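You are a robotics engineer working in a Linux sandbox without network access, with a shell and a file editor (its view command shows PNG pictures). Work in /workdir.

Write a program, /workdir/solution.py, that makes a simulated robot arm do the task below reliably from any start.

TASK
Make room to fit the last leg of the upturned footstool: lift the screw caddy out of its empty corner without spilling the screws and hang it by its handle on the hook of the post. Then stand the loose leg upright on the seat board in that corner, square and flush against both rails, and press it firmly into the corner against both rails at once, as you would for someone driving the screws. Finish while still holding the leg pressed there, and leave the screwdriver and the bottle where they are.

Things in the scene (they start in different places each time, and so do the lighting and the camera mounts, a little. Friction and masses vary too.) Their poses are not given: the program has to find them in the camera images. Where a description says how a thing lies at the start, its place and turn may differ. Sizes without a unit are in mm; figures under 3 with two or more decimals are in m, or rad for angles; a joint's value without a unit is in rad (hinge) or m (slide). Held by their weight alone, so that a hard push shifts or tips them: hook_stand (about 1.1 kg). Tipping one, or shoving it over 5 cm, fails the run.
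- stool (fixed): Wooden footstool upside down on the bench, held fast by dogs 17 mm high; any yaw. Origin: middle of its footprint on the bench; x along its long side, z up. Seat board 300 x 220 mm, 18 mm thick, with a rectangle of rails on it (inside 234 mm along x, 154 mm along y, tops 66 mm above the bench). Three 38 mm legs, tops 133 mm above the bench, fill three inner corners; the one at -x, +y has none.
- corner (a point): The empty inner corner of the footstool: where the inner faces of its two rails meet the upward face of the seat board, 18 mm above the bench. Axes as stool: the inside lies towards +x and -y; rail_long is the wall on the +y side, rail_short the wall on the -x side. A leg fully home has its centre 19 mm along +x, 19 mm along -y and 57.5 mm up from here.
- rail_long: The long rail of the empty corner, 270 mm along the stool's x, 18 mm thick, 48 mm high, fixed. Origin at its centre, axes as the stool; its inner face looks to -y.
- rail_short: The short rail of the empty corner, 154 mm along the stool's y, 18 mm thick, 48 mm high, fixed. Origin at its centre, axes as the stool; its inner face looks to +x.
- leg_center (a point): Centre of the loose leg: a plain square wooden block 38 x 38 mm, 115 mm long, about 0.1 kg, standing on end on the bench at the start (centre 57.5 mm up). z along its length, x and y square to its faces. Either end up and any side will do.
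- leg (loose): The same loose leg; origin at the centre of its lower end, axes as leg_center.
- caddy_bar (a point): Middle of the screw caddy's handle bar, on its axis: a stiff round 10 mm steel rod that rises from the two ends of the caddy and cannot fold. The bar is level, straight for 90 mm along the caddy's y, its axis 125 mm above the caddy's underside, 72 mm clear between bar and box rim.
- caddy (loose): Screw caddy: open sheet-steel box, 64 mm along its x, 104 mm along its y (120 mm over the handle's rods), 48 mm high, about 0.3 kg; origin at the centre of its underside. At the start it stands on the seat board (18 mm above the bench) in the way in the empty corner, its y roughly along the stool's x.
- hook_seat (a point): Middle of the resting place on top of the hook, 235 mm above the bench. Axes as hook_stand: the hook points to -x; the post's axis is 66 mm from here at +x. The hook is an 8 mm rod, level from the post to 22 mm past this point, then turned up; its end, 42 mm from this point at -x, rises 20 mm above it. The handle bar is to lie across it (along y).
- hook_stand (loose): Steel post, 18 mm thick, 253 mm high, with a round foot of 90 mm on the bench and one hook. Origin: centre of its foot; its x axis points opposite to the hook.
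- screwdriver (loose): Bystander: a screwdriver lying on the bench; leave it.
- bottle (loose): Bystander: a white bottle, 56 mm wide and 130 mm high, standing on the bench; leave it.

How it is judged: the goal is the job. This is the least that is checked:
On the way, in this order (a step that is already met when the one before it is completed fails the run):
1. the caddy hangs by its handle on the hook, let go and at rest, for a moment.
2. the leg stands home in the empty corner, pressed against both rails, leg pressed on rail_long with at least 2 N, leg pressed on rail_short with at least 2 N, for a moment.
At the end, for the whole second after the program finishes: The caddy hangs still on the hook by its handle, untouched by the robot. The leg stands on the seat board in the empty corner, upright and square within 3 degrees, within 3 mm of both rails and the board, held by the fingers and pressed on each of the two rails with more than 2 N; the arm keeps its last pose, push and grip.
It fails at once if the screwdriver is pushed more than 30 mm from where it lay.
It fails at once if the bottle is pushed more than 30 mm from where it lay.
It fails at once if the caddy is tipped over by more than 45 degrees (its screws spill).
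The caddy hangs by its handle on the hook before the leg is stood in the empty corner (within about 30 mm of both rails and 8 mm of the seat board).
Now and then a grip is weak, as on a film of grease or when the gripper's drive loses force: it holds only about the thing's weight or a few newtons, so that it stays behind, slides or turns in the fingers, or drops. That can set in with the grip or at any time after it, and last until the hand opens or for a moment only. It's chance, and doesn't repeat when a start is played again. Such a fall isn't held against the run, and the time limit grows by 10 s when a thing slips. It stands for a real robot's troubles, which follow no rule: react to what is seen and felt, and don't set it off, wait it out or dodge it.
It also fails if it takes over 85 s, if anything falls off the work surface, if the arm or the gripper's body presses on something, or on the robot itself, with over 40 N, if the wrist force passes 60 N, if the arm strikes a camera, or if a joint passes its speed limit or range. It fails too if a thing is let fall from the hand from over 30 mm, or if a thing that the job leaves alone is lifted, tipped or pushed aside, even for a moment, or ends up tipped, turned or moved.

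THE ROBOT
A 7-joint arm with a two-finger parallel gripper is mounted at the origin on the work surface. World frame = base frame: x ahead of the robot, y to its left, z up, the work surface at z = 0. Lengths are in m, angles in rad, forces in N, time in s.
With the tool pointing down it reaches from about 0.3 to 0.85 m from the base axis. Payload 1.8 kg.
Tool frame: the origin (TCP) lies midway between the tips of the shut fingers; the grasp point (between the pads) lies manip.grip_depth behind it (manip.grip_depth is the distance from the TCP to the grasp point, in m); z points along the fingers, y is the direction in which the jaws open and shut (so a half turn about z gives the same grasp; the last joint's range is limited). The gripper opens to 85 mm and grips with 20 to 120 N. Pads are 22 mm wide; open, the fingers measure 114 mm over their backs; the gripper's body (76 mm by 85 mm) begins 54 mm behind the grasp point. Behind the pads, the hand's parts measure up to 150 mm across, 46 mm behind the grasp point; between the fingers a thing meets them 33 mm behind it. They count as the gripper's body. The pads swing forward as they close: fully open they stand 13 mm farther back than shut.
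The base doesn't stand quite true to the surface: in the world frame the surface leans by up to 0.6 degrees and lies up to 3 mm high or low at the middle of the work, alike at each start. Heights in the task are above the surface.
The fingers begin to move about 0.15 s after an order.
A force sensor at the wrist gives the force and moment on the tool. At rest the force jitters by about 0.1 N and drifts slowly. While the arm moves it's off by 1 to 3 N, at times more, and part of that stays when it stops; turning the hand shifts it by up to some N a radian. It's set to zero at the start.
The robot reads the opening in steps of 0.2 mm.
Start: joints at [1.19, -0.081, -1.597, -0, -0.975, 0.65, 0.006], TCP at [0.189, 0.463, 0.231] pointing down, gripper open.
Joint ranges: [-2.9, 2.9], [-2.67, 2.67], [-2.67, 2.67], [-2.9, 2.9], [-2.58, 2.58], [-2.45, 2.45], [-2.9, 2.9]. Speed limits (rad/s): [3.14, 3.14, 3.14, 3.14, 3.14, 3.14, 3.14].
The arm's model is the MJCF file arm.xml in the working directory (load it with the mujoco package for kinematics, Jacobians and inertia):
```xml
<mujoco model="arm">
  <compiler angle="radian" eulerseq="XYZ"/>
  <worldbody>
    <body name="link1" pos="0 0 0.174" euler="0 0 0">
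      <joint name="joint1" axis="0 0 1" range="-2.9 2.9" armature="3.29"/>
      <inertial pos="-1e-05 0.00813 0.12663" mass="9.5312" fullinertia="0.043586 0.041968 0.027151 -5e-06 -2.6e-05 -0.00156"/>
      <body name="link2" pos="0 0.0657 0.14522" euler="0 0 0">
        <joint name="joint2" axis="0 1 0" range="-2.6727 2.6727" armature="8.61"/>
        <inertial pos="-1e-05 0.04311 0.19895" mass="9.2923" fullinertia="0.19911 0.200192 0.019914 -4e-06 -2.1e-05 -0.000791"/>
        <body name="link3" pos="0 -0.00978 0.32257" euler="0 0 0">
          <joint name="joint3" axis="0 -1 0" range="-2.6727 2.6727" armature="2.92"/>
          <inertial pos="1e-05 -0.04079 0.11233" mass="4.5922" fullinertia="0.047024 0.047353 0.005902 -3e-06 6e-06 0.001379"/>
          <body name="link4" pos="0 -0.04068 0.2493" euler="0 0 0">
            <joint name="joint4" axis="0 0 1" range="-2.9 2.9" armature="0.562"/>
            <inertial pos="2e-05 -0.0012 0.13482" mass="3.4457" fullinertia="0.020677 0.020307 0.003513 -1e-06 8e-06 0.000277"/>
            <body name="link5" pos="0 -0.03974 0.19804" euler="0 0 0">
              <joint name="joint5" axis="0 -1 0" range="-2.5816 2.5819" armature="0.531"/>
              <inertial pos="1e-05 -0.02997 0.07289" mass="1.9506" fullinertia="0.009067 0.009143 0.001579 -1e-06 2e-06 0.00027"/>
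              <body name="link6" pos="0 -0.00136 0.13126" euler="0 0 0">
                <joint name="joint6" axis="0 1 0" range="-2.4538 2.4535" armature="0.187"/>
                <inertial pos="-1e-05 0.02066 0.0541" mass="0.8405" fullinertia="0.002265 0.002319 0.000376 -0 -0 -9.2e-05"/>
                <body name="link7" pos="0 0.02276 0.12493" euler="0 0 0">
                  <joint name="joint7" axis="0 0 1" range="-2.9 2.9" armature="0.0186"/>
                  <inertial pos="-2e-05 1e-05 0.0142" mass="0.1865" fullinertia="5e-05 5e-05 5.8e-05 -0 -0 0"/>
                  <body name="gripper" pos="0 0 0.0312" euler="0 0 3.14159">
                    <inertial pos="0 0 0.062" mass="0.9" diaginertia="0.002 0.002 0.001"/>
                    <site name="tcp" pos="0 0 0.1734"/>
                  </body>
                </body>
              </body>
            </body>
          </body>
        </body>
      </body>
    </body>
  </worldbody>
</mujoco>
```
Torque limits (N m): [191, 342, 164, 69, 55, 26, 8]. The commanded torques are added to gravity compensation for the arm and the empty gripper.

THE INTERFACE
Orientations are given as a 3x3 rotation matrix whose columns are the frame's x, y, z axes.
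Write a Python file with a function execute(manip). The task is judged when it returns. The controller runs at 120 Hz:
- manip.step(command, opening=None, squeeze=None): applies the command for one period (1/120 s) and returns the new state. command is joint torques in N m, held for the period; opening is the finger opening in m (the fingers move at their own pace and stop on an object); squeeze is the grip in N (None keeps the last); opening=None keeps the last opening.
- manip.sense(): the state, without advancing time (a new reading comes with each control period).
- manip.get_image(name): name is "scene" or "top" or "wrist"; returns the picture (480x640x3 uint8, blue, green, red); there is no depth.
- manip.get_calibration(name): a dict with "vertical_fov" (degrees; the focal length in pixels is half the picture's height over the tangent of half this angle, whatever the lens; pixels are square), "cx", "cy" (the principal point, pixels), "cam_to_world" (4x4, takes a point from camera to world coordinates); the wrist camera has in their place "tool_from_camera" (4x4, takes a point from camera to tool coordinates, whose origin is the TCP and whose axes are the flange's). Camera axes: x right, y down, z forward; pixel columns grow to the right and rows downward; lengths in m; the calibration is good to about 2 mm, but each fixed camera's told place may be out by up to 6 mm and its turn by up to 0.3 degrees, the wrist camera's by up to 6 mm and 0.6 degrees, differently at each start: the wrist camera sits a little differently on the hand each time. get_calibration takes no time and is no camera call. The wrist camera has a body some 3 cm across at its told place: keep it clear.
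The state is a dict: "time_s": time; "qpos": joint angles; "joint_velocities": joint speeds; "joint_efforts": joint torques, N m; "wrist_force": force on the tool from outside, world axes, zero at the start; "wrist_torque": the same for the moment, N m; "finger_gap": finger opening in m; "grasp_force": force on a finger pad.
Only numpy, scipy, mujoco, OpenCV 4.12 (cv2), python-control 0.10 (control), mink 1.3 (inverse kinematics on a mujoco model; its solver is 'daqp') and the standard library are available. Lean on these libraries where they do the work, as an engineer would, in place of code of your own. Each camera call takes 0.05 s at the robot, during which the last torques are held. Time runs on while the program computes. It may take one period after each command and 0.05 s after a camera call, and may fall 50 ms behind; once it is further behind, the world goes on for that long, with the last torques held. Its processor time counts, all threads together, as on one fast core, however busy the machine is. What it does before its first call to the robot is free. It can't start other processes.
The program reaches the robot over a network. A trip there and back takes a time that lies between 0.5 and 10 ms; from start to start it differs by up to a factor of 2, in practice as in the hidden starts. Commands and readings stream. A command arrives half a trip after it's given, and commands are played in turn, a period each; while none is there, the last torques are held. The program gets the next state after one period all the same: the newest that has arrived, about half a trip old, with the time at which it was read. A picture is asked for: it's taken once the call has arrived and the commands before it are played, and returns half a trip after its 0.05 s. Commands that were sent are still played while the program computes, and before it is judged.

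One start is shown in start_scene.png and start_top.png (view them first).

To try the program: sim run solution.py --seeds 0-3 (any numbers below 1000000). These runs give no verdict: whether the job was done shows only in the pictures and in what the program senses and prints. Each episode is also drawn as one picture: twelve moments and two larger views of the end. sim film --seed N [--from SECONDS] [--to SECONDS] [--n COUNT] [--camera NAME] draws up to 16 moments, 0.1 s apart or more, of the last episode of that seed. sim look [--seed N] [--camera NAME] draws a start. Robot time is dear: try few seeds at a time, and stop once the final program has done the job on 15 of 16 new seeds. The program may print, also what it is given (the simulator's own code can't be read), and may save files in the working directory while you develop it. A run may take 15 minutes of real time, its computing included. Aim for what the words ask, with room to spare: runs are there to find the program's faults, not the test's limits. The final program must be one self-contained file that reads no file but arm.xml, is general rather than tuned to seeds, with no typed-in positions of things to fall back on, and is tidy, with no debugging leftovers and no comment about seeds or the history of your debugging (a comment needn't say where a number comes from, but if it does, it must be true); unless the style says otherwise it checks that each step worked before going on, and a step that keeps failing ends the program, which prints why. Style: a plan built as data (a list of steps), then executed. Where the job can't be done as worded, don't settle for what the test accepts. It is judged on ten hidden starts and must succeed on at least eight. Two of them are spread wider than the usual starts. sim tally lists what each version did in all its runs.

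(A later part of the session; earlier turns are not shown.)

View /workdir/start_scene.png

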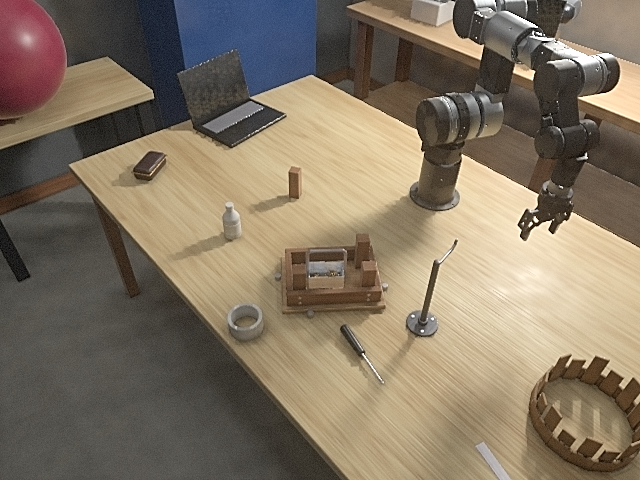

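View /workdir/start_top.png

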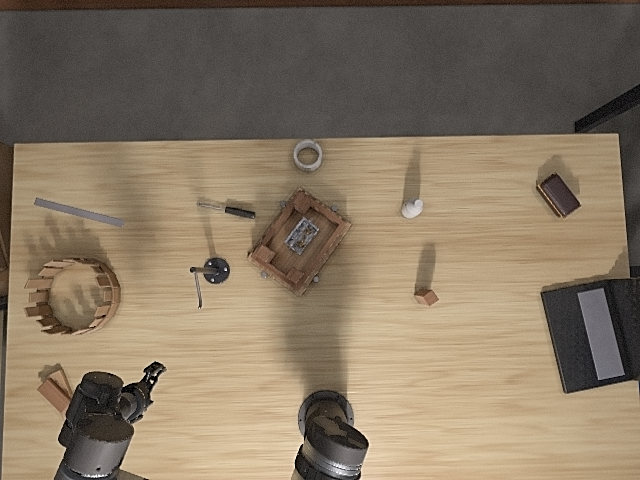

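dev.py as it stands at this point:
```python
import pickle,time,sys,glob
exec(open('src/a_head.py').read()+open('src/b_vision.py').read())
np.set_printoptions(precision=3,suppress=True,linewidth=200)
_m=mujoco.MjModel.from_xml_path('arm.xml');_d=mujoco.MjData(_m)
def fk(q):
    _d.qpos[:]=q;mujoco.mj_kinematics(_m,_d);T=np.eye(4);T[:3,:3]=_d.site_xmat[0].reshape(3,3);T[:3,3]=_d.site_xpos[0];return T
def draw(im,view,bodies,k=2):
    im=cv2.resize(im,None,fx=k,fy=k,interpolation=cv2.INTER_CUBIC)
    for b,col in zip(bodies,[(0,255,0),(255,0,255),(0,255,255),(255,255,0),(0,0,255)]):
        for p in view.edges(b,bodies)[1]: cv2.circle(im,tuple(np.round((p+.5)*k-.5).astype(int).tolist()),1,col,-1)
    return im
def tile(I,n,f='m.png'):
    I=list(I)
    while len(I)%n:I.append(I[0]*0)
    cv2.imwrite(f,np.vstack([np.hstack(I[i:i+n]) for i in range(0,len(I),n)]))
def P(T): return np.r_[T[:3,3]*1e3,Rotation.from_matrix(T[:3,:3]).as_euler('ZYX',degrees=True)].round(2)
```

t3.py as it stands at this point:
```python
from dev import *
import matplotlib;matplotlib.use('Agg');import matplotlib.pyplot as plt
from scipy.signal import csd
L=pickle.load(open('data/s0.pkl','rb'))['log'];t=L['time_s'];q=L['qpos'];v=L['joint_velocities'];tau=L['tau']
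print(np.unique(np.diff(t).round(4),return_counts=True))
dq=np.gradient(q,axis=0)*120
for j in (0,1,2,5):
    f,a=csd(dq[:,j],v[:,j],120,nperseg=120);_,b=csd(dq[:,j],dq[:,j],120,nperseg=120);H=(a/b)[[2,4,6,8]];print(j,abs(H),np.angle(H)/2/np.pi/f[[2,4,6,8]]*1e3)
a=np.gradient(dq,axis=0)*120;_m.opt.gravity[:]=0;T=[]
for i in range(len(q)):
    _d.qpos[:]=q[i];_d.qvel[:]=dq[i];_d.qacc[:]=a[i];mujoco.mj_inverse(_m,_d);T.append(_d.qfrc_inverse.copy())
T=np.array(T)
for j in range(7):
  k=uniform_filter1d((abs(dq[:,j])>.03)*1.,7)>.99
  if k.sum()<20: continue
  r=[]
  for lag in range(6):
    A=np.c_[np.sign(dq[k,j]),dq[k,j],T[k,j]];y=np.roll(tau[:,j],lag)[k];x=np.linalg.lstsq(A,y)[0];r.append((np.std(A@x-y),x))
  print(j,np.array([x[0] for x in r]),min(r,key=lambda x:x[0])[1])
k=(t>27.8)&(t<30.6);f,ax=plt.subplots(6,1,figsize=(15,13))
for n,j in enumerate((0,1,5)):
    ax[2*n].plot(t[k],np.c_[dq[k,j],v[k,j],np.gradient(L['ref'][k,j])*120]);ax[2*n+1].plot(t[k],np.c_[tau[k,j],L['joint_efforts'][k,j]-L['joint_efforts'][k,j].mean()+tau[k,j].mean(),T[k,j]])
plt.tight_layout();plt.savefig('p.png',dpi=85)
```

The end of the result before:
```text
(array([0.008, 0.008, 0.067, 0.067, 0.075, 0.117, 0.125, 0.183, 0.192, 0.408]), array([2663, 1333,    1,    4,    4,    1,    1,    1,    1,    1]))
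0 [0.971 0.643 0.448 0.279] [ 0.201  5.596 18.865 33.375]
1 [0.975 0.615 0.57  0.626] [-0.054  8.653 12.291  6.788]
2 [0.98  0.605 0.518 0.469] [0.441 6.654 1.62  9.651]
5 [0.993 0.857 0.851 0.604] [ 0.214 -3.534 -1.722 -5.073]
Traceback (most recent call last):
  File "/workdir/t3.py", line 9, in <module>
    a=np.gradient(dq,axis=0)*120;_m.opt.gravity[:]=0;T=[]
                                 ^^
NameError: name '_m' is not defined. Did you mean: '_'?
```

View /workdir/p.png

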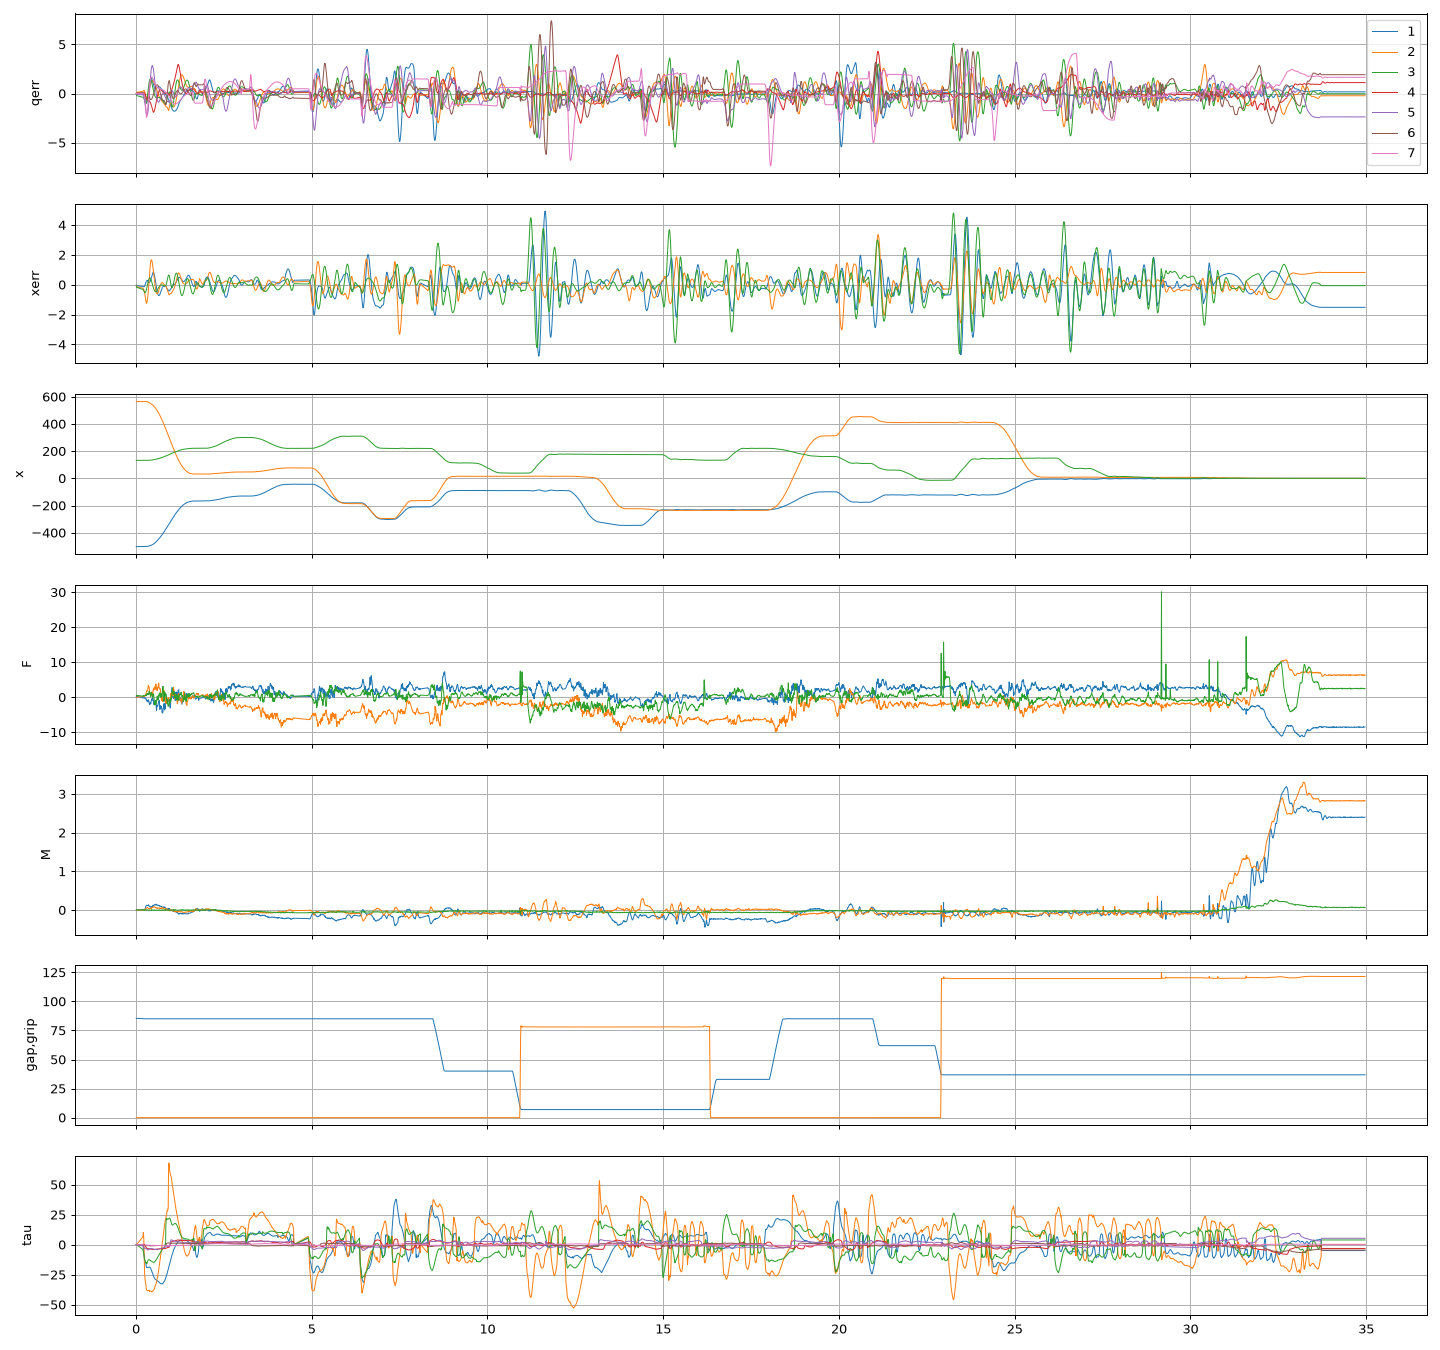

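```bash
cd /workdir; cat > t3.py <<'E'
from dev import *
from dev import _m,_d
import matplotlib;matplotlib.use('Agg');import matplotlib.pyplot as plt
L=pickle.load(open('data/s0.pkl','rb'))['log'];t=L['time_s'];q=L['qpos'];v=L['joint_velocities'];tau=L['tau']
dq=np.gradient(q,axis=0)*120
ok=uniform_filter1d((np.gradient(t)>.01)*1.,21)<1e-6;ok&=t<28.5
a=np.gradient(dq,axis=0)*120;T=[];arm=_m.dof_armature.copy();_m.dof_armature[:]=0;G=[]
for i in range(len(q)):
    _d.qpos[:]=q[i];_d.qvel[:]=dq[i];_d.qacc[:]=a[i];mujoco.mj_inverse(_m,_d);T.append(_d.qfrc_inverse.copy())
    _d.qvel[:]=0;_d.qacc[:]=0;mujoco.mj_inverse(_m,_d);G.append(_d.qfrc_inverse.copy())
T=np.array(T);G=np.array(G);sm=lambda x:gaussian_filter1d(x,2,axis=0)
dT=sm(np.gradient(T,axis=0)*120);dd=sm(v-dq);am=np.gradient(v,axis=0)*120
for j in range(7):
    A=np.c_[dd[ok,j],np.gradient(dd[:,j])[ok]*120];x=np.linalg.lstsq(A,dT[ok,j])[0];print(j,'K,D',x,np.std(A@x-dT[ok,j])/np.std(dT[ok,j]),dd[ok,j].std())
for j in range(7):
  k=(uniform_filter1d((abs(v[:,j])>.02)*1.,7)>.99)&ok
  if k.sum()<20: continue
  r=[]
  for lag in range(6):
    A=np.c_[np.sign(v[k,j]),v[k,j],(T-G)[k,j],am[k,j]*arm[j]];y=np.roll(tau[:,j],lag)[k];x=np.linalg.lstsq(A,y)[0];r.append((np.std(A@x-y),x))
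  print(j,np.array([x[0] for x in r]),min(r,key=lambda x:x[0])[1])
k=(t>27.8)&(t<30.6);f,ax=plt.subplots(6,1,figsize=(15,13))
for n,j in enumerate((0,1,5)):
    ax[2*n].plot(t[k],np.c_[dq[k,j],v[k,j],np.gradient(L['ref'][k,j])*120]);ax[2*n+1].plot(t[k],np.c_[tau[k,j],(L['joint_efforts']-G)[k,j],(T-G)[k,j]])
plt.tight_layout();plt.savefig('p.png',dpi=75)
E
python t3.py
```

View /workdir/p.png

```text
0 K,D [3480.771   28.548] 0.08918471540827047 0.00755634906761402
1 K,D [5838.343   61.039] 0.14514749779352945 0.008524280990844629
2 K,D [2848.276   23.399] 0.20519071323148408 0.010342537220682324
3 K,D [1209.232    6.555] 0.17818036537116025 0.003754436376688311
4 K,D [852.231   6.027] 0.3234435726816914 0.004467037575339027
5 K,D [295.014   1.561] 0.4269495273148863 0.0048949251634488305
6 K,D [0.236 0.011] 0.9478510953146209 0.026749326083443773
0 [0.325 0.32  0.847 1.367 1.872 2.36 ] [7.883 5.625 1.04  0.965]
1 [0.989 0.964 1.533 2.238 2.949 3.726] [15.75   6.879  1.034  0.985]
2 [0.738 0.74  0.956 1.252 1.577 2.029] [9.776 4.13  1.02  1.   ]
3 [0.065 0.067 0.077 0.092 0.113 0.135] [ 2.843 -1.215  0.972  0.997]
4 [0.134 0.138 0.174 0.219 0.267 0.314] [2.538 0.72  1.096 1.006]
5 [0.051 0.048 0.063 0.085 0.107 0.127] [0.934 0.402 1.228 1.009]
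6 [0.003 0.002 0.004 0.006 0.008 0.01 ] [0.361 0.221 0.674 1.001]
```

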